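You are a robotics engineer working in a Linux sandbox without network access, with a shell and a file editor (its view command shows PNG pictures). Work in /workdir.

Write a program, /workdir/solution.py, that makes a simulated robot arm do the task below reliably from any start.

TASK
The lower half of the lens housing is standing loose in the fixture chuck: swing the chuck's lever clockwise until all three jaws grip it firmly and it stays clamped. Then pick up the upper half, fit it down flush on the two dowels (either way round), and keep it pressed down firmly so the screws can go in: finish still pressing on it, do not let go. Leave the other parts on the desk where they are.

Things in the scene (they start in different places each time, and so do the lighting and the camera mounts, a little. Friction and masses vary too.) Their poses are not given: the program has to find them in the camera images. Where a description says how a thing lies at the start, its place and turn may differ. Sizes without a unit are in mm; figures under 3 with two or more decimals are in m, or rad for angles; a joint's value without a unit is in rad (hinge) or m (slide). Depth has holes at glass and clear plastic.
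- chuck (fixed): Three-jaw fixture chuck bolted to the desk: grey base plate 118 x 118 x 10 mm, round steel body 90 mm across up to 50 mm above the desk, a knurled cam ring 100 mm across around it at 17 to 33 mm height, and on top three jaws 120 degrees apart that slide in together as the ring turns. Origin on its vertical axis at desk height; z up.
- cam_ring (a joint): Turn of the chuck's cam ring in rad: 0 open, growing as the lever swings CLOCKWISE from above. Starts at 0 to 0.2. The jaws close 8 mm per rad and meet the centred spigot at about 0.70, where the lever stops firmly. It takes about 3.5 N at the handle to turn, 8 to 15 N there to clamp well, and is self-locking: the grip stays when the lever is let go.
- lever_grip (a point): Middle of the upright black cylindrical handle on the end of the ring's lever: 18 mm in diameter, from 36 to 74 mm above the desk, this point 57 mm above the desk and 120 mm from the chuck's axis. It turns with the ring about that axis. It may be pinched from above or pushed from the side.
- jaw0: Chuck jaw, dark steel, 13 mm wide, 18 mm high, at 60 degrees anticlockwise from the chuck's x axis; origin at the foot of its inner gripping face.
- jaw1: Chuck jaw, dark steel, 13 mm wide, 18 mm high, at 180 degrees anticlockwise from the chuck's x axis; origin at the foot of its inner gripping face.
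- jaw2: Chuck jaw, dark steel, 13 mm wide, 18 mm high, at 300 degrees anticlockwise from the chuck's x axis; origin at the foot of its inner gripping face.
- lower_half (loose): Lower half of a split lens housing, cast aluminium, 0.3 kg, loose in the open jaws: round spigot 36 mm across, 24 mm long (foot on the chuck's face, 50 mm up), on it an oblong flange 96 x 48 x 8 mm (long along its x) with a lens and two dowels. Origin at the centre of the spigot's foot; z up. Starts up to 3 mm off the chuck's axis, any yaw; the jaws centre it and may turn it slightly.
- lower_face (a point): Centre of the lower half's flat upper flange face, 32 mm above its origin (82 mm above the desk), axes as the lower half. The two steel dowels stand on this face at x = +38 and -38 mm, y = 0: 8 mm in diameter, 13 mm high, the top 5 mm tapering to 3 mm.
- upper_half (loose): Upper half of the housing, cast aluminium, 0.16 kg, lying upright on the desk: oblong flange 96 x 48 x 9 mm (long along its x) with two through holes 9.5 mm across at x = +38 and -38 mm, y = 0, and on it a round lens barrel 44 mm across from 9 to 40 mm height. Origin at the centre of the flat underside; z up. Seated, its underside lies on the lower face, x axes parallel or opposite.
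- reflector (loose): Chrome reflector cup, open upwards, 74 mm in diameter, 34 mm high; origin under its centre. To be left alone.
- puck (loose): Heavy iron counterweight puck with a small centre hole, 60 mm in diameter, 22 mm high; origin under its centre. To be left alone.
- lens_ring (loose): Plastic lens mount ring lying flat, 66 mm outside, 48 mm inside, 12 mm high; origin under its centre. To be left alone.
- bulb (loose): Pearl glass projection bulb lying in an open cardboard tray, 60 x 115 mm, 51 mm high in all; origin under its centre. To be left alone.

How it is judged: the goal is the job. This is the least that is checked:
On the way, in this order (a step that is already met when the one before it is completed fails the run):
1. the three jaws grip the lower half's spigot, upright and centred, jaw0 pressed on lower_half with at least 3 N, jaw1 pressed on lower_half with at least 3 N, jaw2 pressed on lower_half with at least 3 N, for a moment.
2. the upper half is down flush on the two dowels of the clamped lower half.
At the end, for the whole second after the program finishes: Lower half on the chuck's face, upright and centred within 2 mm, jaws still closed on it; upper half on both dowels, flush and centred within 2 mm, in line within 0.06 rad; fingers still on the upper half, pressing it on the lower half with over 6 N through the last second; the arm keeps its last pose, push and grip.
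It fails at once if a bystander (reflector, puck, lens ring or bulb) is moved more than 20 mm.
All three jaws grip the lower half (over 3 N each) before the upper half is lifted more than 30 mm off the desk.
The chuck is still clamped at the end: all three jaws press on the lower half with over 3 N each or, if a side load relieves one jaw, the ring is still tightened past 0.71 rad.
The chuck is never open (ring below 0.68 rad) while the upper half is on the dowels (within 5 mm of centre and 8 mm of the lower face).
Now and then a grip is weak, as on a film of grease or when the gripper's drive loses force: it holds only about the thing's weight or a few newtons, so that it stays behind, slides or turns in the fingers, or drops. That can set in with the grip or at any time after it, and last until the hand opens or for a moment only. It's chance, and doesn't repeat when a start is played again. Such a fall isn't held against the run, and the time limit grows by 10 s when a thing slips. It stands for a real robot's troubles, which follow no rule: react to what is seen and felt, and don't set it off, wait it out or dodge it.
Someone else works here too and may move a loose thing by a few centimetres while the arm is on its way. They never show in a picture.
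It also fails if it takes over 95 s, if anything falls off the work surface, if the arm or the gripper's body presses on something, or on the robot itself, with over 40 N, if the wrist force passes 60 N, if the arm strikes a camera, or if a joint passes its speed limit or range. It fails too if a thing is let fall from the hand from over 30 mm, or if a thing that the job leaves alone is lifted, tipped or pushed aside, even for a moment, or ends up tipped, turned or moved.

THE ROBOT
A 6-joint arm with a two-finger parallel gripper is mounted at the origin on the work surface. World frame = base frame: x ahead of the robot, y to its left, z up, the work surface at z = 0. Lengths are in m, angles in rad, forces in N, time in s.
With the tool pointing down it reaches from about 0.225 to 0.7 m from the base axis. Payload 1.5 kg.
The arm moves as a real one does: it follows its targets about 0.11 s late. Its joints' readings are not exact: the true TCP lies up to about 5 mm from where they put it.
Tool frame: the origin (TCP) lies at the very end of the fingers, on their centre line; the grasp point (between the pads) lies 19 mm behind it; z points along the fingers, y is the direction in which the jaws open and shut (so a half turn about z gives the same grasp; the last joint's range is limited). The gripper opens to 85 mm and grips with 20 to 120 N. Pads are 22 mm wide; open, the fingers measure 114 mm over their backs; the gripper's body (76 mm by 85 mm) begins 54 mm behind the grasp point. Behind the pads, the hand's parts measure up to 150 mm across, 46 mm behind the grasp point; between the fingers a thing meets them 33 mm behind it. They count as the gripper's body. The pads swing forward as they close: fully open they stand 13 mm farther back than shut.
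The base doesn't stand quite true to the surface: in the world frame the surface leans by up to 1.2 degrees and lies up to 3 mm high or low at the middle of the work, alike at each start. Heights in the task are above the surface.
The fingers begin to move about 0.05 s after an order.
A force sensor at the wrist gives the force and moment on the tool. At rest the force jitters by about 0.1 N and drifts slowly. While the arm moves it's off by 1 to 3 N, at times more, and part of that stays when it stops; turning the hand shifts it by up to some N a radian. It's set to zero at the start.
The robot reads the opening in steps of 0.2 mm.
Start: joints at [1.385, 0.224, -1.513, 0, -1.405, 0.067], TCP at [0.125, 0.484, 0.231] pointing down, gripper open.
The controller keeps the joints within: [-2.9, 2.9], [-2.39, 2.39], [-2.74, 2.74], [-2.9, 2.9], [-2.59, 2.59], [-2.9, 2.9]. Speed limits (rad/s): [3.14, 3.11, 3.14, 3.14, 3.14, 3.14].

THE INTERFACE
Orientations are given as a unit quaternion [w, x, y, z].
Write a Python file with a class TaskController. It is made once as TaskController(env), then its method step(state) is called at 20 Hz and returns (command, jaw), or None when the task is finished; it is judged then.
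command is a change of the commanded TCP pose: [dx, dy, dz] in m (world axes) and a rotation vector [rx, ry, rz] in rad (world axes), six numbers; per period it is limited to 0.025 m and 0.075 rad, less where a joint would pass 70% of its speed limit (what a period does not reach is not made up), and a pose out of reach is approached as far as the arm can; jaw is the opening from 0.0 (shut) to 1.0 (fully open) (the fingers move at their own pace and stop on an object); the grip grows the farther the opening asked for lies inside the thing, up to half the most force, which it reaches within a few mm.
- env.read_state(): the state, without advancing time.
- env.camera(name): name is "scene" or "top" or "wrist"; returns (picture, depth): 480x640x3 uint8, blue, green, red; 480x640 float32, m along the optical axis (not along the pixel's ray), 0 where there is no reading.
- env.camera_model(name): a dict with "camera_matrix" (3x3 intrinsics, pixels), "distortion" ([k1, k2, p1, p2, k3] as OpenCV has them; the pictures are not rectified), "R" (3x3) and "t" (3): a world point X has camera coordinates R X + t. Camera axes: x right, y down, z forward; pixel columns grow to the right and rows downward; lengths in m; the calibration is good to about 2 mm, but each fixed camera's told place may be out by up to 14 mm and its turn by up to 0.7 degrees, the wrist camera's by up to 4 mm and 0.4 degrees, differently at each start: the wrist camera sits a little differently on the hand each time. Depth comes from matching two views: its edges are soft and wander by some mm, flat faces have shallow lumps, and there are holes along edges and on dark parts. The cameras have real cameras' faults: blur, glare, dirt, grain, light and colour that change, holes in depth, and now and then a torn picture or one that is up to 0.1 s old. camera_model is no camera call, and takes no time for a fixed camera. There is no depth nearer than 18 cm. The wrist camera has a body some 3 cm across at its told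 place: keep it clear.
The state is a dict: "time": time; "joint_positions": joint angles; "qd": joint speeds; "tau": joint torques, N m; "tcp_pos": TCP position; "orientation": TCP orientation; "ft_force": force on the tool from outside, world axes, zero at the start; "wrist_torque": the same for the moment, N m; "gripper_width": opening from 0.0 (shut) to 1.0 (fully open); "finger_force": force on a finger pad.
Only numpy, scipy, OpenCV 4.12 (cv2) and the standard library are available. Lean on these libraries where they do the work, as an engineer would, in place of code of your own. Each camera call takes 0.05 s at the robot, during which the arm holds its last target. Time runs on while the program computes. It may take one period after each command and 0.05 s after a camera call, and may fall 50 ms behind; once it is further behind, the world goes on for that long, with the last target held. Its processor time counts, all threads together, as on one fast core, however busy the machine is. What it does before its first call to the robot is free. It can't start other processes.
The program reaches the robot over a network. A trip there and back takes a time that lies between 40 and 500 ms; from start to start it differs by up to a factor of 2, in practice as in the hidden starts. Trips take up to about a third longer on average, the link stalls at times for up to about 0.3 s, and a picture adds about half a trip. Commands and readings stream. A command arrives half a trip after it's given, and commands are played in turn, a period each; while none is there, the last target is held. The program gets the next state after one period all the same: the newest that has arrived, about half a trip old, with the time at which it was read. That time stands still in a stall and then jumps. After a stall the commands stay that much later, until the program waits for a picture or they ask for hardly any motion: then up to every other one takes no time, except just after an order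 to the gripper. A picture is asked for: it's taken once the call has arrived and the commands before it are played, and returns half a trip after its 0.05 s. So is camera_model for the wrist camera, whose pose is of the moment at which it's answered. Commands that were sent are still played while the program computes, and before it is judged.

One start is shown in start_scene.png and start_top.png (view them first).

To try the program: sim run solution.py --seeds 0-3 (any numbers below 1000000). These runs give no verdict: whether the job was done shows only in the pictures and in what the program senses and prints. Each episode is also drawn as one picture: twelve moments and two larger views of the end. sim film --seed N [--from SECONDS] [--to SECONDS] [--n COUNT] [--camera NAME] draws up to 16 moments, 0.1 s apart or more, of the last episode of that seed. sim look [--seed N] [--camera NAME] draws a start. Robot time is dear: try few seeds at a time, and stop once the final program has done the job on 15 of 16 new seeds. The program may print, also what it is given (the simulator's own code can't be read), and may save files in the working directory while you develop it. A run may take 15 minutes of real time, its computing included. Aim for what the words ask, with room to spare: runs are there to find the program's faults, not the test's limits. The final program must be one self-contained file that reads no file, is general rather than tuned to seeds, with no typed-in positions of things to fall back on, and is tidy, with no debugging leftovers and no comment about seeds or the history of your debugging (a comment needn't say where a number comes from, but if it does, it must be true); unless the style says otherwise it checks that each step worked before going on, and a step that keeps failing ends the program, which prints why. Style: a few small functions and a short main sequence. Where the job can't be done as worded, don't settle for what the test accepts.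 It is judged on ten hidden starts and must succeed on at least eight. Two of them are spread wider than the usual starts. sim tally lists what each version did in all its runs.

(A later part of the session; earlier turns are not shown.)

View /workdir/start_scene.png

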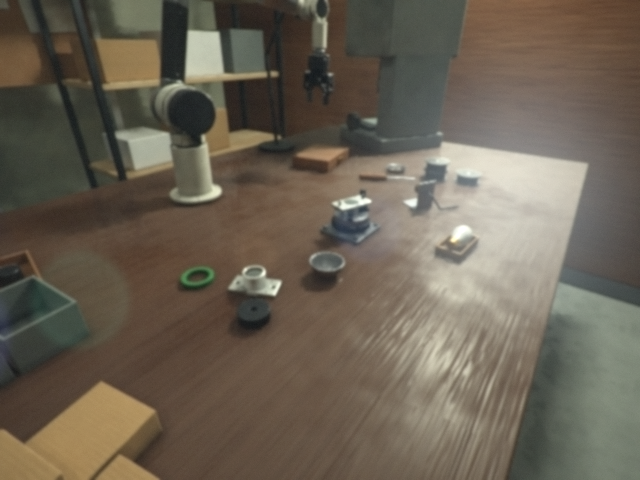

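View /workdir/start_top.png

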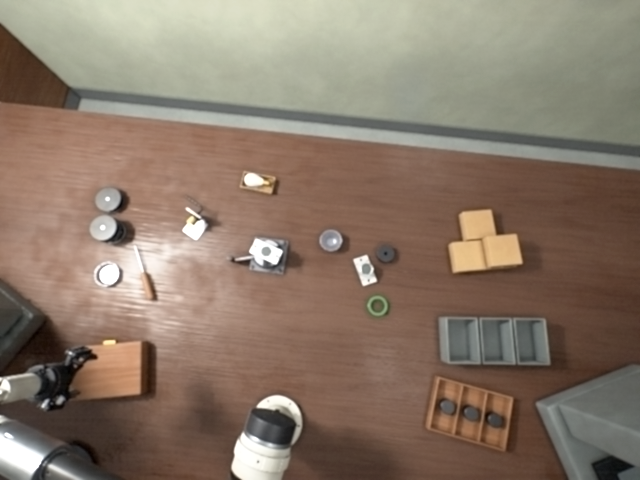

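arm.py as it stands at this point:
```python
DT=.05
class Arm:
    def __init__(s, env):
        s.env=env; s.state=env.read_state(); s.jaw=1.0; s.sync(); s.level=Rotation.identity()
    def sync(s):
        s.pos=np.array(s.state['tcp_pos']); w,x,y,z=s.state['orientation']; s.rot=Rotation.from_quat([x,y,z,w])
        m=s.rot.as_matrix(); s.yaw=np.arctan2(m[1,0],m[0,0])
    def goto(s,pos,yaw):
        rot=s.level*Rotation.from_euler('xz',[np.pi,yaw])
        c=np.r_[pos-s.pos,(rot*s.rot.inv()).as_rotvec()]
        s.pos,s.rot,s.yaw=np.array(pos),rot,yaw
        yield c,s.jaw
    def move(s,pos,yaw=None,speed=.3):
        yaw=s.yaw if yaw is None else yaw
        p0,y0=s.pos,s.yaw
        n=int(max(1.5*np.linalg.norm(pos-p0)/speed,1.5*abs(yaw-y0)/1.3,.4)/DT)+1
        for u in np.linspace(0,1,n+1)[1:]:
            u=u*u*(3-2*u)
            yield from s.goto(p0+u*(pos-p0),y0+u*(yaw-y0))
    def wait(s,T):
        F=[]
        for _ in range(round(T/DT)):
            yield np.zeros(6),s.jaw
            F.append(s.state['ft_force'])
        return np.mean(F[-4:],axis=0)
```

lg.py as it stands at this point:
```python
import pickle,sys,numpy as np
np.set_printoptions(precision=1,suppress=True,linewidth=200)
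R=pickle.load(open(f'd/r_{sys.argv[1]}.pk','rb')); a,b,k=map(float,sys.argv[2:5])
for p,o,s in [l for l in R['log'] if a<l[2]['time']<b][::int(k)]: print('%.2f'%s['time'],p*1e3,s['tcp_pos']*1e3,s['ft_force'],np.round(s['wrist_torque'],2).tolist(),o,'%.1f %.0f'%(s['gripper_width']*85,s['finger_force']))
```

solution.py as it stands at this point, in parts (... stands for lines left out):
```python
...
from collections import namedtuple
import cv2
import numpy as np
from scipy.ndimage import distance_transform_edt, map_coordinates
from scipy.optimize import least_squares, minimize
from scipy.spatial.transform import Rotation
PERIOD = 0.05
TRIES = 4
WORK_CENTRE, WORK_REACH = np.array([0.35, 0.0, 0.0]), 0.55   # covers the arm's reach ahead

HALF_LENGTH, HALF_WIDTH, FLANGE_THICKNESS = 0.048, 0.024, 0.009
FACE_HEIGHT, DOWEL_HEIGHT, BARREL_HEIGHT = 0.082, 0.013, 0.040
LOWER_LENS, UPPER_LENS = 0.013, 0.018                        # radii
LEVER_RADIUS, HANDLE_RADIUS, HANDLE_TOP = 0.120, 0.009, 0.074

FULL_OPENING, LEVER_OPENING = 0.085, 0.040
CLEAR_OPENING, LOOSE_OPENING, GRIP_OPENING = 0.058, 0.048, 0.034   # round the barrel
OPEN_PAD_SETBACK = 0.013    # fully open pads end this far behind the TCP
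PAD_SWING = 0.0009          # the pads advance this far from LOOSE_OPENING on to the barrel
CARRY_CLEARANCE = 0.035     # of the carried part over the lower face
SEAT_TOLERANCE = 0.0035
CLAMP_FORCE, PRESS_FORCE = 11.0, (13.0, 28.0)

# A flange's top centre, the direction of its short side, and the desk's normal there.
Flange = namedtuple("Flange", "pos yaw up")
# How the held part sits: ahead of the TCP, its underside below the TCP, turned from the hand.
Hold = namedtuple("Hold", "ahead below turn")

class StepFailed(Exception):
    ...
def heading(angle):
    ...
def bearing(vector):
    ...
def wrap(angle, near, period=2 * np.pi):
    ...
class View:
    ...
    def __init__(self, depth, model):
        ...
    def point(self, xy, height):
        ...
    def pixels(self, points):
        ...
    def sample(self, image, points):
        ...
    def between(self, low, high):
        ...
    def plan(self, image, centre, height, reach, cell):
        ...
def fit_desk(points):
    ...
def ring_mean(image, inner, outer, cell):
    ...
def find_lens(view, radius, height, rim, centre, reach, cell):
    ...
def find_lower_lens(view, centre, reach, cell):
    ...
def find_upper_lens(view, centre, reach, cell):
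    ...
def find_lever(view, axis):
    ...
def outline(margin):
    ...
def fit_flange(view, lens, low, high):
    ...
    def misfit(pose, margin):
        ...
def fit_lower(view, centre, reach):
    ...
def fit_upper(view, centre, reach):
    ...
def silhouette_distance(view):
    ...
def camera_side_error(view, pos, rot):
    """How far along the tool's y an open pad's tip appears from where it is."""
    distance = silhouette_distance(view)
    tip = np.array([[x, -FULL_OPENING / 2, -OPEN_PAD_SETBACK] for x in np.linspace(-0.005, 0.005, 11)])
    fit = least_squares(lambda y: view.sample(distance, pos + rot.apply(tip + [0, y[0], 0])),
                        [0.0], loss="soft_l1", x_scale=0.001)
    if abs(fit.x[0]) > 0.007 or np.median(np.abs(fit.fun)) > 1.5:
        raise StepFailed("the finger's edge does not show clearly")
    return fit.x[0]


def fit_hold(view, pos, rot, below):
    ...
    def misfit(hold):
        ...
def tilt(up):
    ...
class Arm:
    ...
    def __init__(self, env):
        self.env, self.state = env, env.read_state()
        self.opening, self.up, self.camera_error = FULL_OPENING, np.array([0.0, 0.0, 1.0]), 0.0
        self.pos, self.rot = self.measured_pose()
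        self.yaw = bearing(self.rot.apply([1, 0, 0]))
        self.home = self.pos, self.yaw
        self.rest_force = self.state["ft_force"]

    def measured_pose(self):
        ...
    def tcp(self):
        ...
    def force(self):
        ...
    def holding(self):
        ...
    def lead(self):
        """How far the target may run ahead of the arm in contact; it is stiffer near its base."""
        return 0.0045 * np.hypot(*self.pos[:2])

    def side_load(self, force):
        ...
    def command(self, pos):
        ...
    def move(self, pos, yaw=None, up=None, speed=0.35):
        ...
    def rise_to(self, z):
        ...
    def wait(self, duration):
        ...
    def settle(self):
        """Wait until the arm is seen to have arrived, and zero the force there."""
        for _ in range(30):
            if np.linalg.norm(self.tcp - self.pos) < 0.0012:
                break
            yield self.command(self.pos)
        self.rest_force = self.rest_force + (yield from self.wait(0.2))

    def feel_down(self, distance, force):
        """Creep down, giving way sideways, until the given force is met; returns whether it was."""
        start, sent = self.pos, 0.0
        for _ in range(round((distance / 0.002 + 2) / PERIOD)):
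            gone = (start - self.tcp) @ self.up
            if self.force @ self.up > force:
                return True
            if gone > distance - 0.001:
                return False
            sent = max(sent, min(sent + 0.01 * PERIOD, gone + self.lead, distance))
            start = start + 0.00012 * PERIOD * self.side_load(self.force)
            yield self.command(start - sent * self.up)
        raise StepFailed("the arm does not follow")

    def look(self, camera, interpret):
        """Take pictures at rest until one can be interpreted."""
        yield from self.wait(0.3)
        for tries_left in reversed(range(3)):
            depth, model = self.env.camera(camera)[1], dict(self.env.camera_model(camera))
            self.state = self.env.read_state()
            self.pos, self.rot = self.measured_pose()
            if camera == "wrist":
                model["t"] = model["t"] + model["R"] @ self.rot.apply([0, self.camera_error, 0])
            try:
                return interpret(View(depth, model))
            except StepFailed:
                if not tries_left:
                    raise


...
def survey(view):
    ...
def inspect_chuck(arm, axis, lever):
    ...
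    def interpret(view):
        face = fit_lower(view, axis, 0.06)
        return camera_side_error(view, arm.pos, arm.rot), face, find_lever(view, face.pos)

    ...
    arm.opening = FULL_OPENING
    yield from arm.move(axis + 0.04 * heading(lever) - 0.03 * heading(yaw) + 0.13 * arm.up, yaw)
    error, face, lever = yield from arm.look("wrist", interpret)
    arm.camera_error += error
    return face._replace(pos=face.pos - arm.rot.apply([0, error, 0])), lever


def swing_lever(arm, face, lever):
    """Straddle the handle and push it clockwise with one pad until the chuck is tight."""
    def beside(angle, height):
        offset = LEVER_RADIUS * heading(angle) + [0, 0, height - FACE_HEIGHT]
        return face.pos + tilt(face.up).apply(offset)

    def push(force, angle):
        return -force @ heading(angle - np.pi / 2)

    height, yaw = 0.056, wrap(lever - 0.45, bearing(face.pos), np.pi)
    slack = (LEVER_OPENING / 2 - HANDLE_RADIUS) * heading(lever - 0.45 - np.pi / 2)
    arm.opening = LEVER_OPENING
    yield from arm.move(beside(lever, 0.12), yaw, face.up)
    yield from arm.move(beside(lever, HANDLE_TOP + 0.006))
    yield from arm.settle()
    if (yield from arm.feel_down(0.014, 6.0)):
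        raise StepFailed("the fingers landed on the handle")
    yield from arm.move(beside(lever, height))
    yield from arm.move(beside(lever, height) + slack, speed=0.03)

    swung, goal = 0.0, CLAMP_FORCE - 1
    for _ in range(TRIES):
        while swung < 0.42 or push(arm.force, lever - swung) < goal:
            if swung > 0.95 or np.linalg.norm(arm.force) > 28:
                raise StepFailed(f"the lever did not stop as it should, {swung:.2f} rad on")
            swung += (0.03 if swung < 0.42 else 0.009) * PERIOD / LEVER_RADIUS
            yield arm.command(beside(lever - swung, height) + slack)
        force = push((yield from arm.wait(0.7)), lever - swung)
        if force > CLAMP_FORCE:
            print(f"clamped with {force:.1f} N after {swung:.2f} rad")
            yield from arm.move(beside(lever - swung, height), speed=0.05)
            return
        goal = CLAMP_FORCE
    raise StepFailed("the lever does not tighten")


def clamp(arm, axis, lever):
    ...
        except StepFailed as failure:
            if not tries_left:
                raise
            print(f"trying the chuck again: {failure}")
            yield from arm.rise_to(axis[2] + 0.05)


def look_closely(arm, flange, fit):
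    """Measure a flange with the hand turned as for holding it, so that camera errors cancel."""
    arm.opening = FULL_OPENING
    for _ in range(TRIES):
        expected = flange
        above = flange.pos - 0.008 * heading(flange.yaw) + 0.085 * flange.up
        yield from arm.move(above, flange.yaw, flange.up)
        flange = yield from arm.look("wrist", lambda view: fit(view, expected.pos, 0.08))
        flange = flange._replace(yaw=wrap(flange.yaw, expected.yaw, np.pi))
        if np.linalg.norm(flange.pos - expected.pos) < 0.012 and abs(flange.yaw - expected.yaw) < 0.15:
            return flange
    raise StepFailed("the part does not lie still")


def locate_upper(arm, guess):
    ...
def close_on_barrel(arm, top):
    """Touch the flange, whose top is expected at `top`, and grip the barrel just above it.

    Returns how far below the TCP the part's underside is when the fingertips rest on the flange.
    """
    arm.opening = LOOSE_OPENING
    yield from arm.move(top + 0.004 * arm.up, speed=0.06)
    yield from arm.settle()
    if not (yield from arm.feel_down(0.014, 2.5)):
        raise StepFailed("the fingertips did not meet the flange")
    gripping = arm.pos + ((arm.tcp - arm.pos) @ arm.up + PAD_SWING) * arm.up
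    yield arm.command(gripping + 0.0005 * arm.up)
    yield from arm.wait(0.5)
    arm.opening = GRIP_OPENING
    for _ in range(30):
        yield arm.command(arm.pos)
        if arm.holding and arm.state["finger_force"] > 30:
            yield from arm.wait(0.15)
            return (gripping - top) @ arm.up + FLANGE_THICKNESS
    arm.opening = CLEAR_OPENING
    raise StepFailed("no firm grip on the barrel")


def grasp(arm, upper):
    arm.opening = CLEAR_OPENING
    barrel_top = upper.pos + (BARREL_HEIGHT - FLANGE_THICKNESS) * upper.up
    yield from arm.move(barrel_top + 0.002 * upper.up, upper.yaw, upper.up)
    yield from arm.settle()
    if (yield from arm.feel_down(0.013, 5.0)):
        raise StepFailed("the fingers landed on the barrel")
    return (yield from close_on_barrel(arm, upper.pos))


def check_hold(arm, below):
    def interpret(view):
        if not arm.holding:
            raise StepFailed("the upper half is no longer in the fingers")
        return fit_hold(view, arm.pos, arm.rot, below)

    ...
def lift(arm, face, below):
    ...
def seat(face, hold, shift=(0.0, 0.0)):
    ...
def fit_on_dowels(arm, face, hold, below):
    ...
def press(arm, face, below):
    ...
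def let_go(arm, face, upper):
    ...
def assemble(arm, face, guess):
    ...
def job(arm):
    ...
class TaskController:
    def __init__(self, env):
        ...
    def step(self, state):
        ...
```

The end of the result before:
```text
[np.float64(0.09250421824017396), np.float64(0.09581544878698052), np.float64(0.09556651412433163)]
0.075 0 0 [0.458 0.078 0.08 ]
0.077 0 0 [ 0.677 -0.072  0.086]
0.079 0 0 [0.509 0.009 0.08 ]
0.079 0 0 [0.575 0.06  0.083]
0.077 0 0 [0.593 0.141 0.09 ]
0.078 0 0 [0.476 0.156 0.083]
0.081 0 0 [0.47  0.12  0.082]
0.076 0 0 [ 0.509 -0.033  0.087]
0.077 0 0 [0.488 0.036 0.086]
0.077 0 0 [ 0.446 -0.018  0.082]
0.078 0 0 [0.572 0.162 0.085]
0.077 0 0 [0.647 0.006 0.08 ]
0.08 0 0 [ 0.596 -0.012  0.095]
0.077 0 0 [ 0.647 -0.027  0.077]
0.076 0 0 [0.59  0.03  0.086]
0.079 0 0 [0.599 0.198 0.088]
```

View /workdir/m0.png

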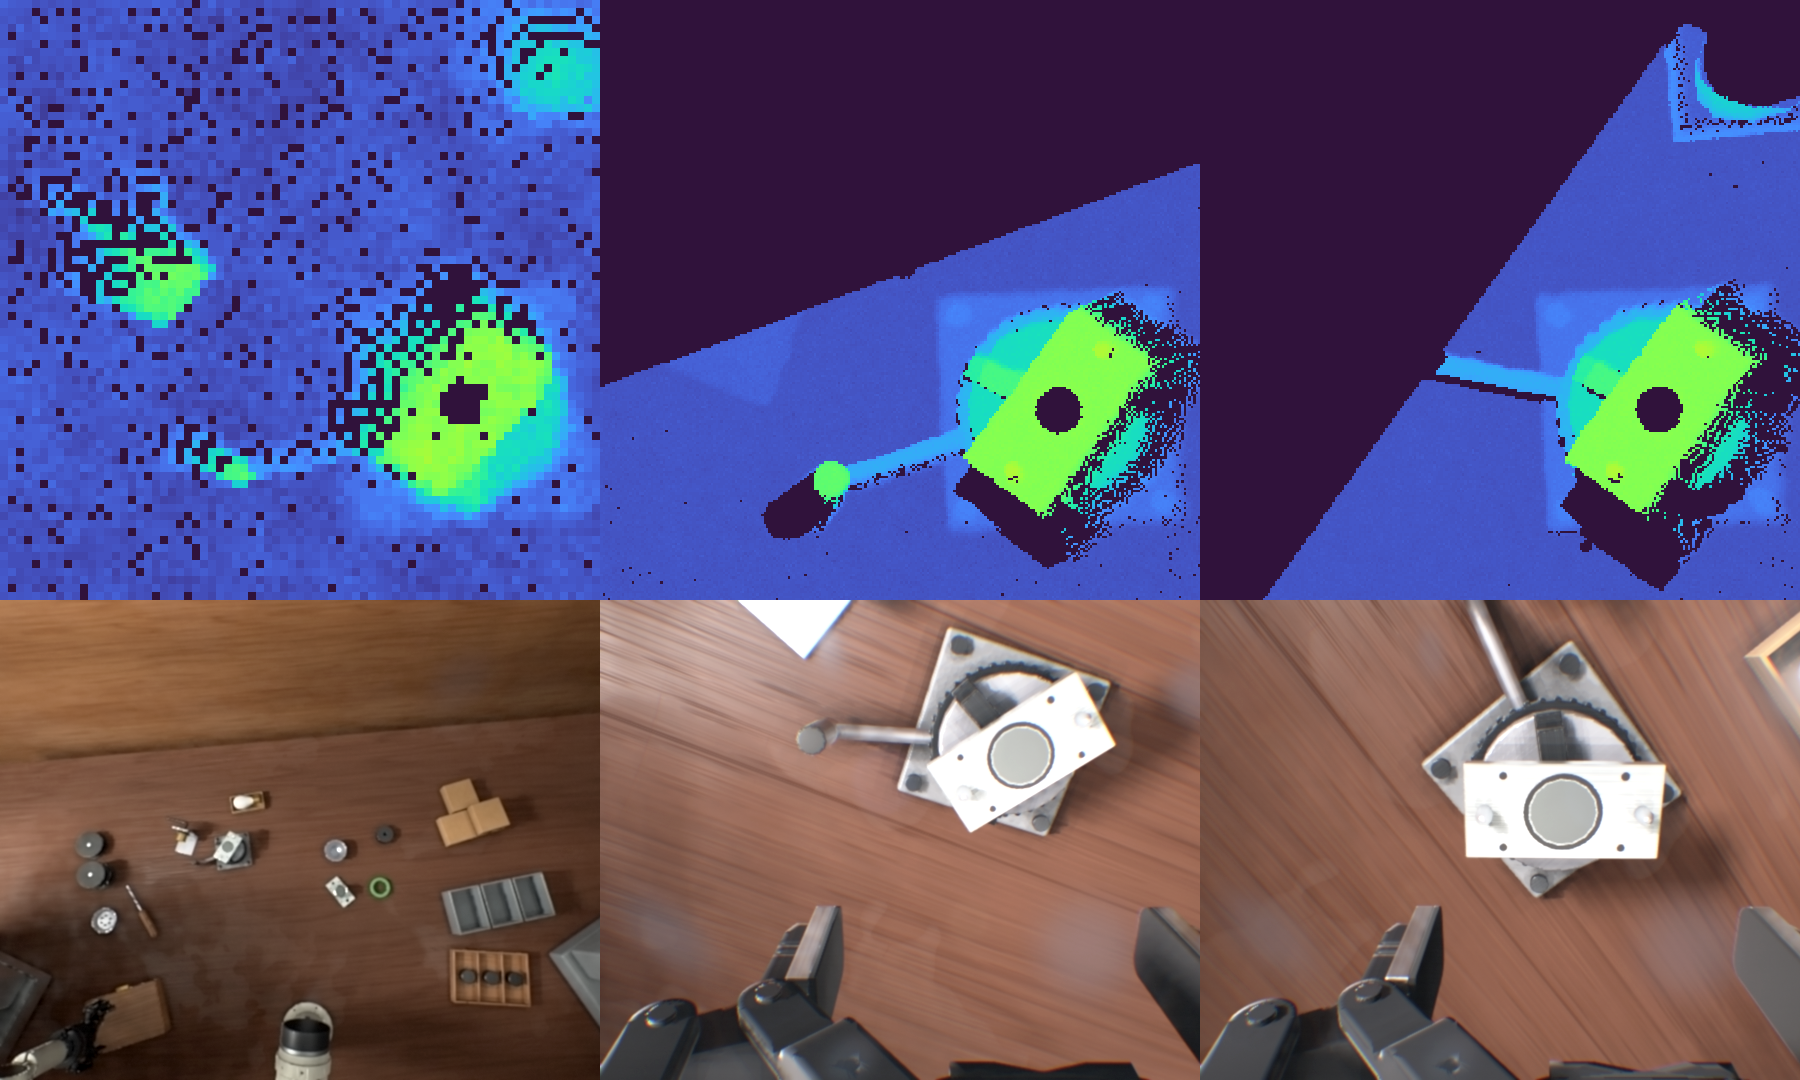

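```bash
cd /workdir; python3 - <<'E'
s=open('solution.py').read()
def rep(a,b):
    global s
    assert s.count(a)==1,a
    s=s.replace(a,b)
rep("FULL_OPENING, LEVER_OPENING = 0.085, 0.040","FULL_OPENING = 0.085")
rep("OPEN_PAD_SETBACK = 0.013    # fully open pads end this far behind the TCP\n",
"OPEN_PAD_TIP = np.array([0, -0.0432, -0.013])                      # its inner edge, tool frame\nFINGER_THICKNESS = 0.011\n")
rep("    tip = np.array([[x, -FULL_OPENING / 2, -OPEN_PAD_SETBACK] for x in np.linspace(-0.005, 0.005, 11)])",
"    tip = OPEN_PAD_TIP + np.outer(np.linspace(-0.005, 0.005, 11), [1, 0, 0])")
a=s.index("def swing_lever"); b=s.index("def look_closely")
s=s[:a]+'''def swing_lever(arm, face, lever, start):
    """Push the handle clockwise from `lever` with the shut fingers until the chuck is tight.

    `start` is where the lever first stood. The hand keeps its yaw, as turning it shifts the
    force reading, and stays behind the handle, where the way is known to be free.
    """
    forward = heading(start - 0.45 - np.pi / 2)

    def behind(angle, gap=0.0, height=0.056):
        offset = LEVER_RADIUS * heading(angle) - (HANDLE_RADIUS + FINGER_THICKNESS + gap) * forward
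        return face.pos + tilt(face.up).apply(offset + [0, 0, height - FACE_HEIGHT])

    def push(force):
        return -force @ heading(lever - np.pi / 2)

    arm.opening = 0.0
    yaw = wrap(start - 0.45, bearing(face.pos), np.pi)
    yield from arm.move(behind(lever, 0.011, 0.12), yaw, face.up)
    yield from arm.move(behind(lever, 0.011, HANDLE_TOP + 0.007))
    yield from arm.settle()
    if (yield from arm.feel_down(0.014, 6.0)):
        raise StepFailed("the fingers landed on something beside the handle")
    yield from arm.move(behind(lever, 0.011))
    yield from arm.move(behind(lever), speed=0.03)

    last_easy = arm.tcp
    for goal in CLAMP_FORCE + np.arange(-1, 3):
        while start - lever < 0.38 or push(arm.force) < goal:
            if start - lever > 1.0 or np.linalg.norm(arm.force) > 28:
                raise StepFailed(f"the lever did not stop as it should, {start - lever:.2f} rad on")
            if push(arm.force) < 7:
                last_easy = arm.tcp
            lever -= (0.03 if start - lever < 0.38 else 0.009) * PERIOD / LEVER_RADIUS
            yield arm.command(behind(lever))
        force = push((yield from arm.wait(0.7)))
        if force > CLAMP_FORCE:
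            break
    give = np.linalg.norm(arm.tcp - last_easy)   # tightening jaws give a little, an obstacle not
    yield from arm.move(behind(lever, 0.015), speed=0.05)
    yield from arm.wait(0.2)
    if force < CLAMP_FORCE or give < 0.001:
        raise StepFailed("the lever stopped without tightening")
    print(f"clamped with {force:.1f} N after {start - lever:.2f} rad, giving {1000 * give:.1f} mm")


def clamp(arm, axis, start):
    lever = start
    for tries_left in reversed(range(2)):
        try:
            face, lever = yield from inspect_chuck(arm, axis, lever)
            yield from swing_lever(arm, face, lever, start)
            yield from arm.rise_to(face.pos[2] + 0.035)
            return face
        except StepFailed as failure:
            if not tries_left:
                raise
            print(f"trying the chuck again: {failure}")
            yield from arm.rise_to(axis[2] + 0.05)


'''+s[b:]
rep('''    yield arm.command(gripping + 0.0005 * arm.up)
    yield from arm.wait(0.5)
''','''    yield from arm.move(gripping + 0.006 * arm.up)   # a smaller lift would not unstick the joints
    yield from arm.move(gripping + 0.0007 * arm.up)
    yield from arm.wait(0.3)
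''')
open('solution.py','w').write(s)
E
cat solution.py wrap.py > dbg.py; sim run dbg.py --seeds 8,12,14,15
```

```text
seed 8: ran (44.99 s, 0.4 s of it while the program computed)
  peaks (forces smoothed over 0.04 s; joint_speed as a share of its limit): {'wrist_N': 25.99, 'joint_speed': 0.42}; upsets: ['upper_half was moved 16 mm at 20.5 s']
  printed:
    3.8 fit_flange (array([594.6, 202.3,  85.1]), 54.2)
    3.8 camera_side_error 0.1
    16.0 clamped with 14.2 N after 0.67 rad, giving 7.3 mm
    18.8 fit_flange (array([594.7, 202.5,  84.3]), 53.8)
    21.6 fit_flange (array([ 425.7, -141.4,   10. ]), -57.1)
    24.2 fit_flange (array([ 426.7, -139.4,    9.1]), -57.0)
    31.1 feel True [ 426.7 -140.     5.3] side [-0.2  0.1]
    32.4 below 6.2 [-2.6  0.8 25.8] ff 59
    34.4 fit_hold [-1.   9.1  0. ]
    37.6 fit_hold [-1.   9.1 -0. ]
    42.2 feel True [596.2 202.8  91.6] side [-0.1 -0.2]
    43.5 pressing with 14.7 N, 1.1 mm from the expected height
    43.5 3067e4 [-3.9 -1.2 14.7]
seed 12: ran (45.88 s, 0.46 s of it while the program computed)
  peaks (forces smoothed over 0.04 s; joint_speed as a share of its limit): {'wrist_N': 21.42, 'joint_speed': 0.35}
  printed:
    3.5 fit_flange (array([476.5, 142.4,  83.2]), -13.0)
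    3.5 camera_side_error 0.9
    16.3 clamped with 13.0 N after 0.69 rad, giving 5.4 mm
    19.5 fit_flange (array([477.7, 140.6,  82.5]), -12.6)
    22.4 fit_flange (array([ 391.2, -270.4,    8.5]), 10.0)
    24.3 fit_flange (array([ 390.7, -268.9,    8.9]), 10.3)
    31.8 feel True [ 390.8 -268.7    4.8] side [0.1 0.2]
    33.1 below 5.8 [-4.1  2.6 20.7] ff 60
    35.1 fit_hold [0.4 7.1 0. ]
    38.6 fit_hold [0.4 7.1 0. ]
    43.0 feel True [477.3 141.2  90.8] side [-1.2 -2.1]
    44.3 pressing with 16.7 N, 2.5 mm from the expected height
    44.3 c633d5 [-6.3  0.8 16.7]
seed 14: ran (60.03 s, 0.37 s of it while the program computed)
  peaks (forces smoothed over 0.04 s; joint_speed as a share of its limit): {'wrist_N': 21.34, 'joint_speed': 0.53}
  printed:
    4.2 fit_flange (array([510.1, -51.5,  83.7]), -46.4)
    4.2 camera_side_error 2.5
    19.2 clamped with 14.0 N after 0.69 rad, giving 6.1 mm
    22.0 fit_flange (array([511.2, -50.4,  80.8]), -46.9)
    24.3 fit_flange (array([ 385.2, -234.1,   10. ]), 21.9)
    26.8 fit_flange (array([ 383.9, -234.4,    8.1]), 22.2)
    37.1 feel True [ 385.2 -234.8    4.8] side [ 0.1 -0.2]
    38.5 below 6.7 [-1.   1.3 21.3] ff 60
    40.6 fit_hold [-0.2  9.8  0.2]
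    43.1 fit_hold [-0.2  9.6  0.3]
    47.7 feel True [511.5 -50.3  91.1] side [-3.5 -0.8]
    47.7 seated, but slid in the fingers: gripping it lower
    51.4 feel True [511.3 -50.4  88. ] side [0.  0.1]
    52.9 below 8.1 [-0.7  0.5  1. ] ff 61
    56.5 feel True [511.5 -50.3  89.2] side [-1.9  0.6]
    58.5 pressing with 13.9 N, 1.7 mm from the expected height
    58.5 81dadf [-7.4  2.7 13.7]
seed 15: ran (47.7 s, 0.42 s of it while the program computed)
  peaks (forces smoothed over 0.04 s; joint_speed as a share of its limit): {'wrist_N': 18.36, 'joint_speed': 0.43}
  printed:
    4.2 fit_flange (array([586.9,  22.3,  84.5]), -76.8)
    4.2 camera_side_error -2.5
    17.3 clamped with 13.6 N after 0.71 rad, giving 5.9 mm
    22.1 fit_flange (array([589.4,  16.7,  84.1]), -77.2)
    24.1 fit_flange (array([ 555. , -108.8,   11.3]), 57.0)
    27.3 fit_flange (array([ 553.5, -107.1,   10.5]), 57.1)
    33.4 feel True [ 553.6 -106.9    6.3] side [ 0.2 -0.1]
    34.9 below 5.8 [-0.2  1.4 18.2] ff 62
    37.0 fit_hold [0.9 6.2 0.3]
    40.7 fit_hold [0.8 6.3 0.4]
    44.9 feel True [589.8  18.   90.9] side [0.3 0. ]
    46.2 pressing with 16.3 N, 1.0 mm from the expected height
    46.2 476aae [-3.7 -0.1 16.3]
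seed 8 drawn, picture: /workdir/pics/film_37_8.png
seed 12 drawn, picture: /workdir/pics/film_37_12.png
seed 14 drawn, picture: /workdir/pics/film_37_14.png
seed 15 drawn, picture: /workdir/pics/film_37_15.png
4 run
```

```bash
cd /workdir; python3 lg.py 81dadf 26.8 39 5 | cut -c1-75; echo;  python3 lg.py 81dadf 52.5 59 4 | cut -c1-75
```

```text
26.83 [ 376.4 -236.2   93.2] [ 376.8 -236.5   94.4] [-0.4  0.2 -0.1] [0.0, 
27.11 [ 379.3 -235.5   73.2] [ 377.2 -236.8   94.7] [-0.2  0.3 -0.2] [-0.01
27.30 [ 383.  -234.6   47.3] [ 380.  -238.2   91.7] [0.3 0.1 0.9] [-0.01, 0
27.61 [ 383.9 -234.4   41.1] [ 382.2 -237.5   59.3] [ 2.1  0.8 -0.2] [-0.01
27.84 [ 383.9 -234.4   41.1] [ 384.4 -235.2   42.1] [-0.7  0.6 -0.4] [0.0, 
28.12 [ 383.9 -234.4   41.1] [ 384.9 -234.9   41.5] [-0.3  0.3  0.1] [-0.01
28.36 [ 383.9 -234.4   39.5] [ 385.  -234.9   41.5] [-0.4  0.4  0.1] [-0.01
28.60 [ 383.9 -234.4   39.1] [ 385.  -234.9   41. ] [-0.3  0.4 -0. ] [-0.0,
28.83 [ 383.9 -234.4   38.9] [ 385.1 -235.    41. ] [-0.2  0.4  0. ] [-0.01
29.12 [ 383.9 -234.4   38.9] [ 385.  -234.9   39.7] [-0.1  0.6 -0.1] [-0.0,
29.32 [ 383.9 -234.4   37.7] [ 385.  -234.9   39.7] [-0.2  0.3  0.1] [-0.01
29.60 [ 383.9 -234.4   37. ] [ 385.3 -235.1   38.8] [-0.2  0.3  0.2] [0.0, 
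29.82 [ 383.9 -234.4   36.2] [ 384.7 -234.8   38.2] [-0.1  0.4 -0. ] [-0.0,
30.11 [ 383.9 -234.4   35.6] [ 385.2 -235.    37.3] [-0.4  0.5 -0.1] [-0.0,
30.35 [ 383.9 -234.4   34.7] [ 384.7 -234.8   36.7] [-0.1  0.5 -0.1] [-0.01
30.61 [ 383.9 -234.4   34.1] [ 385.  -235.    35.8] [-0.2  0.1 -0. ] [-0.01
30.86 [ 383.9 -234.4   33.5] [ 385.1 -235.    35.5] [-0.4  0.4  0.1] [0.0, 
31.04 [ 383.9 -234.4   32.5] [ 384.7 -234.8   34.4] [-0.2  0.1  0.2] [-0.01
31.34 [ 383.9 -234.4   32. ] [ 385.  -234.9   34.1] [-0.3  0.3  0.2] [-0.0,
31.61 [ 383.9 -234.4   31.1] [ 385.2 -235.    33. ] [-0.2  0.5  0.1] [-0.01
31.82 [ 383.9 -234.4   30.6] [ 384.6 -234.8   32.6] [-0.1  0.6 -0.2] [-0.01
32.11 [ 383.9 -234.4   30.1] [ 384.9 -234.9   31.5] [-0.2  0.6  0. ] [0.0, 
32.36 [ 383.9 -234.4   29.4] [ 385.  -235.2   31.3] [-0.3  0.7  0.1] [-0.0,
32.58 [ 383.9 -234.4   28.9] [ 384.7 -235.1   30.4] [-0.5  0.7  0. ] [-0.01
32.85 [ 383.9 -234.4   28.1] [ 384.7 -235.    29.8] [-0.3  0.4 -0.2] [0.0, 
33.11 [ 383.9 -234.4   28.1] [ 384.9 -235.2   29. ] [-0.1  0.4 -0. ] [-0.02
33.35 [ 383.9 -234.4   18.8] [ 384.9 -235.2   28.9] [-0.2  0.6 -0.3] [-0.01
33.61 [ 383.9 -234.4   12.1] [ 385.1 -235.3   25.5] [-0.5  0.5  0.1] [-0.01
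33.82 [ 383.9 -234.4   12.1] [ 384.6 -234.8   15. ] [-0.4  0.1 -0.3] [-0.01
34.11 [ 383.9 -234.4   12.1] [ 384.7 -234.7   12.4] [-0.4  0.4  0.1] [0.0, 
34.33 [ 383.9 -234.4   10.4] [ 384.7 -234.7   12.4] [-0.2  0.3  0.2] [-0.0,
34.61 [ 383.9 -234.4   10.4] [ 385.6 -235.2   12.4] [-0.4  0.3  0.2] [-0.01
34.86 [ 383.9 -234.4    9.5] [ 385.3 -235.    11.5] [-0.2  0.3 -0.1] [-0.01
35.07 [ 383.9 -234.4    9.3] [ 385.2 -235.    11. ] [-0.4  0.6 -0.1] [-0.01
35.31 [ 383.9 -234.4    8.1] [ 384.8 -234.8   10.1] [-0.1  0.4  0.2] [-0.0,
35.59 [ 383.9 -234.4    7.5] [ 385.1 -234.8    9.3] [-0.1 -0.   0.2] [-0.01
35.86 [ 383.9 -234.4    6.8] [ 385.2 -234.7    8.8] [-0.3  0.3 -0. ] [-0.0,
36.10 [ 383.9 -234.4    6.4] [ 385.4 -234.8    7.9] [-0.1  0.2  0.1] [-0.02
36.36 [ 383.9 -234.3    5.3] [ 384.8 -234.5    7.3] [-0.3  0.5  0.2] [-0.01
36.61 [ 383.9 -234.3    4.4] [ 385.1 -234.7    6.1] [-0.3  0.6  0.2] [-0.01
36.87 [ 383.9 -234.3    4. ] [ 385.2 -234.7    6. ] [-0.3  0.6 -0. ] [-0.0,
37.11 [ 383.9 -234.3    2.9] [ 385.2 -234.8    4.8] [-0.6  0.5  5.4] [-0.13
37.36 [ 383.9 -234.4   11.1] [ 385.2 -234.8    4.8] [-0.7  0.6  5.6] [-0.11
37.61 [ 383.9 -234.4    7. ] [ 385.2 -234.8    4.9] [-0.5  0.4  2.9] [-0.04
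37.86 [ 383.9 -234.4    6.4] [ 383.9 -234.1    8.9] [-0.3  0.4 -0.4] [0.0, 
38.12 [ 383.9 -234.4    6.4] [ 384.9 -234.6    8.8] [-0.   0.2  0. ] [-0.01
38.33 [ 383.9 -234.4    6.4] [ 384.7 -235.     7.8] [ 1.3 -1.3 13.3] [-0.09
38.60 [ 383.9 -234.4    9.4] [ 384.7 -235.     7.8] [-1.4  1.6 21.3] [0.15,
38.86 [ 383.9 -234.4   36.5] [ 384.7 -235.     7.8] [-1.3  1.6 21.5] [0.13,

52.51 [511.3 -50.6  89.6] [509.6 -50.3  88.9] [0.  0.6 0.1] [-0.01, -0.0, -
52.74 [511.3 -50.6  89.6] [510.6 -50.3  89.2] [-1.6  2.   4.2] [0.24, 0.22,
52.92 [511.3 -50.6  89.1] [510.7 -50.3  89.2] [-0.5  1.4  1. ] [0.12, 0.05,
53.12 [511.3 -50.6  87.1] [510.9 -50.3  89.2] [-1.   1.5  1.5] [0.15, 0.22,
53.31 [511.3 -50.6  86.9] [511.1 -50.3  89.2] [-2.4  2.5  2.2] [0.27, 0.46,
53.48 [511.3 -50.6  86.9] [511.4 -50.2  89.2] [-6.1  3.5  5.4] [0.41, 1.27,
53.73 [511.2 -50.5  86.9] [511.5 -50.3  89.2] [-7.2  3.4  6.1] [0.39, 1.48,
53.94 [511.  -50.5  86.9] [511.5 -50.3  89.2] [-7.2  3.6  6.2] [0.4, 1.48, 
54.13 [510.9 -50.4  86.9] [511.5 -50.3  89.2] [-7.3  3.4  6.1] [0.38, 1.48,
54.29 [510.8 -50.4  86.9] [511.5 -50.3  89.2] [-7.2  3.6  6.2] [0.39, 1.48,
54.47 [510.7 -50.4  86.9] [511.5 -50.3  89.2] [-7.3  3.4  6.1] [0.38, 1.48,
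54.73 [510.6 -50.3  86.9] [511.5 -50.3  89.2] [-7.1  3.4  6.2] [0.39, 1.48,
54.94 [510.4 -50.3  86.9] [511.5 -50.3  89.2] [-7.1  3.4  6.3] [0.4, 1.47, 
54.98 [510.3 -50.2  86.9] [511.5 -50.3  89.2] [-7.2  3.4  6.1] [0.39, 1.47,
55.33 [510.2 -50.2  86.9] [511.5 -50.3  89.2] [-7.2  3.3  6.1] [0.39, 1.47,
55.53 [510.1 -50.1  86.9] [511.5 -50.3  89.2] [-8.2  3.4  7.1] [0.37, 1.71,
55.73 [509.9 -50.1  86.9] [511.5 -50.3  89.2] [-8.4  3.4  7. ] [0.37, 1.7, 
55.93 [509.8 -50.1  86.9] [511.5 -50.3  89.2] [-8.3  3.3  7.1] [0.37, 1.7, 
56.14 [509.6 -50.   86.9] [511.5 -50.3  89.2] [-8.3  3.3  7.2] [0.37, 1.71,
56.33 [509.5 -50.   86.9] [511.5 -50.3  89.2] [-8.3  3.3  7.1] [0.37, 1.71,
56.53 [509.3 -49.9  86.9] [511.5 -50.3  89.2] [-7.8  3.4  8. ] [0.4, 1.64, 
56.71 [509.3 -49.9  87.1] [511.5 -50.3  89.2] [-8.7  3.7 12.5] [0.43, 1.77,
56.92 [509.3 -49.9  87.1] [511.5 -50.3  89.2] [-8.6  3.7 12.6] [0.43, 1.78,
57.14 [509.3 -49.9  87.1] [511.5 -50.3  89.2] [-8.7  3.7 12.6] [0.43, 1.77,
57.34 [509.  -49.8  86.4] [511.5 -50.3  89.2] [-8.6  3.8 12.5] [0.44, 1.78,
57.53 [509.  -49.8  86.4] [511.5 -50.3  89.2] [-8.5  3.8 12.8] [0.43, 1.77,
57.74 [509.  -49.8  86.4] [511.5 -50.3  89.1] [-8.   3.7 14.5] [0.39, 1.75,
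57.93 [508.7 -49.7  86.4] [511.5 -50.3  89.1] [-8.1  3.8 14.3] [0.39, 1.74,
58.13 [508.7 -49.7  86.4] [511.5 -50.3  89.1] [-8.1  3.9 14.4] [0.39, 1.75,
58.31 [508.7 -49.7  86.4] [511.5 -50.3  89.1] [-7.2  3.8 13.9] [0.36, 1.61,
```

```bash
cd /workdir; python3 - <<'E'
s=open('solution.py').read()
def rep(a,b):
    global s
    assert s.count(a)==1,a
    s=s.replace(a,b)
rep("return 0.0045 * np.hypot(*self.pos[:2])","return 0.0015 + 0.0025 * np.hypot(*self.pos[:2])")
rep("11.0, (13.0, 28.0)","11.0, (16.0, 32.0)")
rep("self.pos) < 0.0012:","self.pos) < 0.002:")
rep("distance / 0.002 + 2","distance / 0.0015 + 3")
rep('''            if gone > distance - 0.001:
                return False
            sent = max(sent, min(sent + 0.01 * PERIOD, gone + self.lead, distance))
''','''            if gone > distance:
                return False
            sent += np.clip(gone + self.lead - sent, 0.0015 * PERIOD, 0.01 * PERIOD)
''')
rep('''            self.pos, self.rot = self.measured_pose()
            if camera''','''            if np.linalg.norm(self.tcp - self.pos) > 0.004:   # the target was out of reach
                self.pos, self.rot = self.measured_pose()
            if camera''')
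rep("camera_side_error(view, arm.pos, arm.rot), face","camera_side_error(view, *arm.measured_pose()), face")
rep("fit_hold(view, arm.pos, arm.rot, below)","fit_hold(view, *arm.measured_pose(), below)")
rep("feel_down(0.014, 6.0)","feel_down(0.012, 6.0)")
rep("feel_down(0.013, 5.0)","feel_down(0.011, 5.0)")
rep('''    yield from arm.move(gripping + 0.006 * arm.up)   # a smaller lift would not unstick the joints
    yield from arm.move(gripping + 0.0007 * arm.up)
    yield from arm.wait(0.3)
''','''    yield arm.command(gripping + JOINT_STICKING * arm.up)
    yield from arm.wait(0.1)
''')
rep('''            yield from arm.wait(0.15)
''','''            yield from arm.wait(0.1)
''')
rep("CARRY_CLEARANCE =","JOINT_STICKING = 0.002      # a stopped arm hardly follows a smaller change of target\nCARRY_CLEARANCE =")
open('solution.py','w').write(s)
E
cat solution.py wrap.py > dbg.py; sim run dbg.py --seeds 14,16-22
```

```text
seed 14: ran (46.79 s, 0.44 s of it while the program computed)
  peaks (forces smoothed over 0.04 s; joint_speed as a share of its limit): {'wrist_N': 24.97, 'joint_speed': 0.53}
  printed:
    4.2 fit_flange (array([510. , -51.5,  83.7]), -46.3)
    4.2 camera_side_error 2.5
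    18.8 clamped with 14.5 N after 0.69 rad, giving 6.5 mm
    21.5 fit_flange (array([511.4, -50.5,  81.2]), -46.9)
    24.0 fit_flange (array([ 385.8, -234.4,   10. ]), 21.8)
    26.4 fit_flange (array([ 385.1, -234.7,    9.4]), 22.3)
    33.7 feel True [ 385.  -234.2    4.8] side [0.1 0. ]
    34.3 below 5.4 [ 1.3 -1.2  7.9] ff 79
    36.4 fit_hold [-1.1  7.8  0.3]
    38.9 fit_hold [-1.2  7.9  0.2]
    43.9 feel True [512.3 -51.   88.9] side [-4.2  0.6]
    45.2 pressing with 22.2 N, 2.3 mm from the expected height
    45.2 81dadf [-8.9  4.6 22.1]
seed 16: ran (58.23 s, 0.42 s of it while the program computed)
  peaks (forces smoothed over 0.04 s; joint_speed as a share of its limit): {'wrist_N': 22.17, 'joint_speed': 0.31}; upsets: ['upper_half was moved 20 mm at 20.8 s']
  printed:
    3.6 fit_flange (array([464. ,  83.7,  83.2]), 47.5)
    3.6 camera_side_error 0.6
    16.5 clamped with 12.5 N after 0.66 rad, giving 4.9 mm
    19.2 fit_flange (array([464.8,  81.7,  82.8]), 47.0)
    22.3 fit_flange (array([ 579.4, -410.2,    8.9]), 17.9)
    24.2 fit_flange (array([ 579.9, -408.7,   10. ]), 17.5)
    30.1 feel True [ 580.2 -408.3    5.8] side [0.  0.1]
    30.6 below 5.7 [ 1.8 -3.6 14.4] ff 70
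    33.8 trying the upper half again: the upper half is no longer in the fingers
    36.4 fit_flange (array([ 577.9, -408.6,    9.5]), 17.8)
    38.4 fit_flange (array([ 579.1, -407. ,    9.9]), 17.4)
    44.2 feel True [ 579.5 -406.6    5.7] side [-0.2 -0.1]
    45.0 below 5.7 [ 2.6 -0.9 15.4] ff 67
    46.9 fit_hold [-0.4  5.5  0. ]
    51.0 fit_hold [-0.4  5.4 -0. ]
    55.4 feel True [465.3  82.5  88.9] side [-0.1 -0.2]
    56.7 pressing with 18.6 N, 0.4 mm from the expected height
    56.7 b895dd [-4.7 -0.4 18.7]
seed 17: ran (46.22 s, 0.39 s of it while the program computed)
  peaks (forces smoothed over 0.04 s; joint_speed as a share of its limit): {'wrist_N': 26.29, 'joint_speed': 0.5}
  printed:
    3.9 fit_flange (array([462.9, -33.3,  85.1]), -46.2)
    3.9 camera_side_error 0.5
    17.4 clamped with 13.7 N after 0.73 rad, giving 6.0 mm
    21.2 fit_flange (array([462. , -36.9,  84.1]), -46.4)
    23.5 fit_flange (array([ 560.1, -275.9,   12.5]), 36.9)
    26.2 fit_flange (array([ 561.4, -271.7,   11.8]), 36.6)
    32.9 feel True [ 561.5 -271.4    6. ] side [-0.1  0.1]
    33.5 below 4.1 [ 1.2 -0.4 13.2] ff 65
    35.5 fit_hold [-0.1  4.9  0.3]
    38.3 fit_hold [-0.2  4.9  0.2]
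    43.4 feel True [462.4 -36.2  88.7] side [-7.9 -7.3]
    44.7 pressing with 20.9 N, 0.4 mm from the expected height
    44.7 e8b558 [-4.2  8.7 20.8]
seed 18: ran (43.95 s, 0.47 s of it while the program computed)
  peaks (forces smoothed over 0.04 s; joint_speed as a share of its limit): {'wrist_N': 27.29, 'joint_speed': 0.41}; upsets: ['upper_half was moved 35 mm at 21.7 s']
  printed:
    3.8 fit_flange (array([532.5, 108.6,  84.7]), -68.4)
    3.8 camera_side_error 1.8
    15.8 clamped with 13.5 N after 0.64 rad, giving 5.9 mm
    20.3 fit_flange (array([532.7, 109.8,  83.4]), -68.6)
    22.9 fit_flange (array([ 574.9, -174. ,   10.5]), -9.7)
    25.1 fit_flange (array([ 574.8, -176.1,   10.9]), -9.6)
    31.4 feel True [ 575.  -175.8    6.2] side [ 0.1 -0. ]
    31.9 below 5.2 [ 1.8  1.4 11. ] ff 71
    33.9 fit_hold [-1.5  4.9 -0.3]
    36.6 fit_hold [-1.5  4.9 -0.3]
    41.0 feel True [533.6 109.5  89.4] side [-6.7 -2. ]
    42.4 pressing with 16.9 N, 0.8 mm from the expected height
    42.4 daabbf [-4.5  2.5 16.9]
seed 19: ran (44.33 s, 0.38 s of it while the program computed)
  peaks (forces smoothed over 0.04 s; joint_speed as a share of its limit): {'wrist_N': 26.12, 'joint_speed': 0.39}
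  printed:
    4.0 fit_flange (array([527.3,  -4.3,  82. ]), 66.4)
    4.0 camera_side_error -0.5
    17.6 clamped with 14.1 N after 0.77 rad, giving 6.2 mm
    20.4 fit_flange (array([525.6,  -6. ,  81.2]), 67.1)
    23.1 fit_flange (array([ 562.4, -356.1,    8.1]), -59.7)
    25.6 fit_flange (array([ 562.4, -355.4,    7. ]), -59.7)
    31.0 feel True [ 562.6 -355.2    5.7] side [-0.  0.]
    31.6 below 8.6 [ 2.9  0.6 12.2] ff 73
    33.5 fit_hold [-1.1  8.6  0. ]
    37.0 fit_hold [-1.2  8.5  0.1]
    41.5 feel True [526.3  -4.9  89.1] side [-3.7  3.2]
    42.8 pressing with 22.2 N, -0.8 mm from the expected height
    42.8 c9f728 [-5.3 -4.4 22.1]
seed 20: ran (45.68 s, 0.42 s of it while the program computed)
  peaks (forces smoothed over 0.04 s; joint_speed as a share of its limit): {'wrist_N': 25.5, 'joint_speed': 0.36}; upsets: ['upper_half was moved 26 mm at 21.8 s']
  printed:
    3.7 fit_flange (array([470.1, 111.4,  82.7]), -36.1)
    3.7 camera_side_error 1.5
    16.9 clamped with 13.7 N after 0.66 rad, giving 6.0 mm
    20.9 fit_flange (array([471.4, 111.4,  82.1]), -36.1)
    23.4 fit_flange (array([ 544.6, -114.1,    9.9]), -50.9)
    25.4 fit_flange (array([ 544.6, -113.3,    9.3]), -50.7)
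    32.5 feel True [ 544.7 -113.2    6.2] side [0.  0.1]
    33.0 below 6.7 [ 1.8  0.7 10.7] ff 70
    35.2 fit_hold [0.1 6.5 0.2]
    37.8 fit_hold [0.1 6.5 0.3]
    42.8 feel True [471.3 111.9  89. ] side [-5.  -3.3]
    44.1 pressing with 19.6 N, 0.1 mm from the expected height
    44.1 a03202 [-6.1  2.2 19.5]
seed 21: ran (43.19 s, 0.45 s of it while the program computed)
  peaks (forces smoothed over 0.04 s; joint_speed as a share of its limit): {'wrist_N': 27.77, 'joint_speed': 0.39}
  printed:
    4.7 fit_flange (array([687. , -70.6,  83.1]), -1.7)
    4.7 camera_side_error 1.5
    16.5 clamped with 13.8 N after 0.63 rad, giving 6.4 mm
    19.5 fit_flange (array([685.5, -69.5,  82.4]), -1.7)
    21.8 fit_flange (array([ 556.1, -186.6,    9.1]), -100.1)
    24.8 fit_flange (array([ 554. , -188.7,    8.5]), -100.3)
    30.7 feel True [ 554.1 -188.3    6.1] side [ 0.3 -0. ]
    31.3 below 7.6 [ 1.3 -1.5  9.8] ff 71
    33.2 fit_hold [-1.1  6.9  0.3]
    36.2 fit_hold [-1.2  7.1  0.3]
    40.4 feel True [686.6 -68.9  90.1] side [-3.1 -4.6]
    41.7 pressing with 22.6 N, 0.0 mm from the expected height
    41.7 db1116 [-7.9  6.6 22.5]
seed 22: ran (47.24 s, 0.47 s of it while the program computed)
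  peaks (forces smoothed over 0.04 s; joint_speed as a share of its limit): {'wrist_N': 22.33, 'joint_speed': 0.43}
  printed:
    4.1 fit_flange (array([614.3,  71. ,  81. ]), 74.7)
    4.1 camera_side_error 2.3
    18.9 clamped with 12.5 N after 0.74 rad, giving 5.1 mm
    23.3 fit_flange (array([611.4,  70.2,  79.7]), 74.5)
    26.2 fit_flange (array([ 613. , -323.2,    7.1]), -12.7)
    28.1 fit_flange (array([ 613.9, -321.1,    6.1]), -12.2)
    33.7 feel True [ 614.2 -320.9    6.1] side [ 0.  -0.1]
    34.3 below 9.9 [ 0.2 -2.5 14. ] ff 63
    36.3 fit_hold [-1.  10.1  0. ]
    39.6 fit_hold [-1.  10.1  0. ]
    44.2 feel True [612.2  71.3  89.8] side [-1.   5.1]
    45.5 pressing with 16.2 N, 0.1 mm from the expected height
    45.5 983f26 [-1.3 -1.7 16.2]
seed 14 drawn, picture: /workdir/pics/film_45_14.png
seed 16 drawn, picture: /workdir/pics/film_45_16.png
seed 17 drawn, picture: /workdir/pics/film_45_17.png
seed 18 drawn, picture: /workdir/pics/film_45_18.png
seed 19 drawn, picture: /workdir/pics/film_45_19.png
seed 20 drawn, picture: /workdir/pics/film_45_20.png
seed 21 drawn, picture: /workdir/pics/film_45_21.png
seed 22 drawn, picture: /workdir/pics/film_45_22.png
8 run
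```

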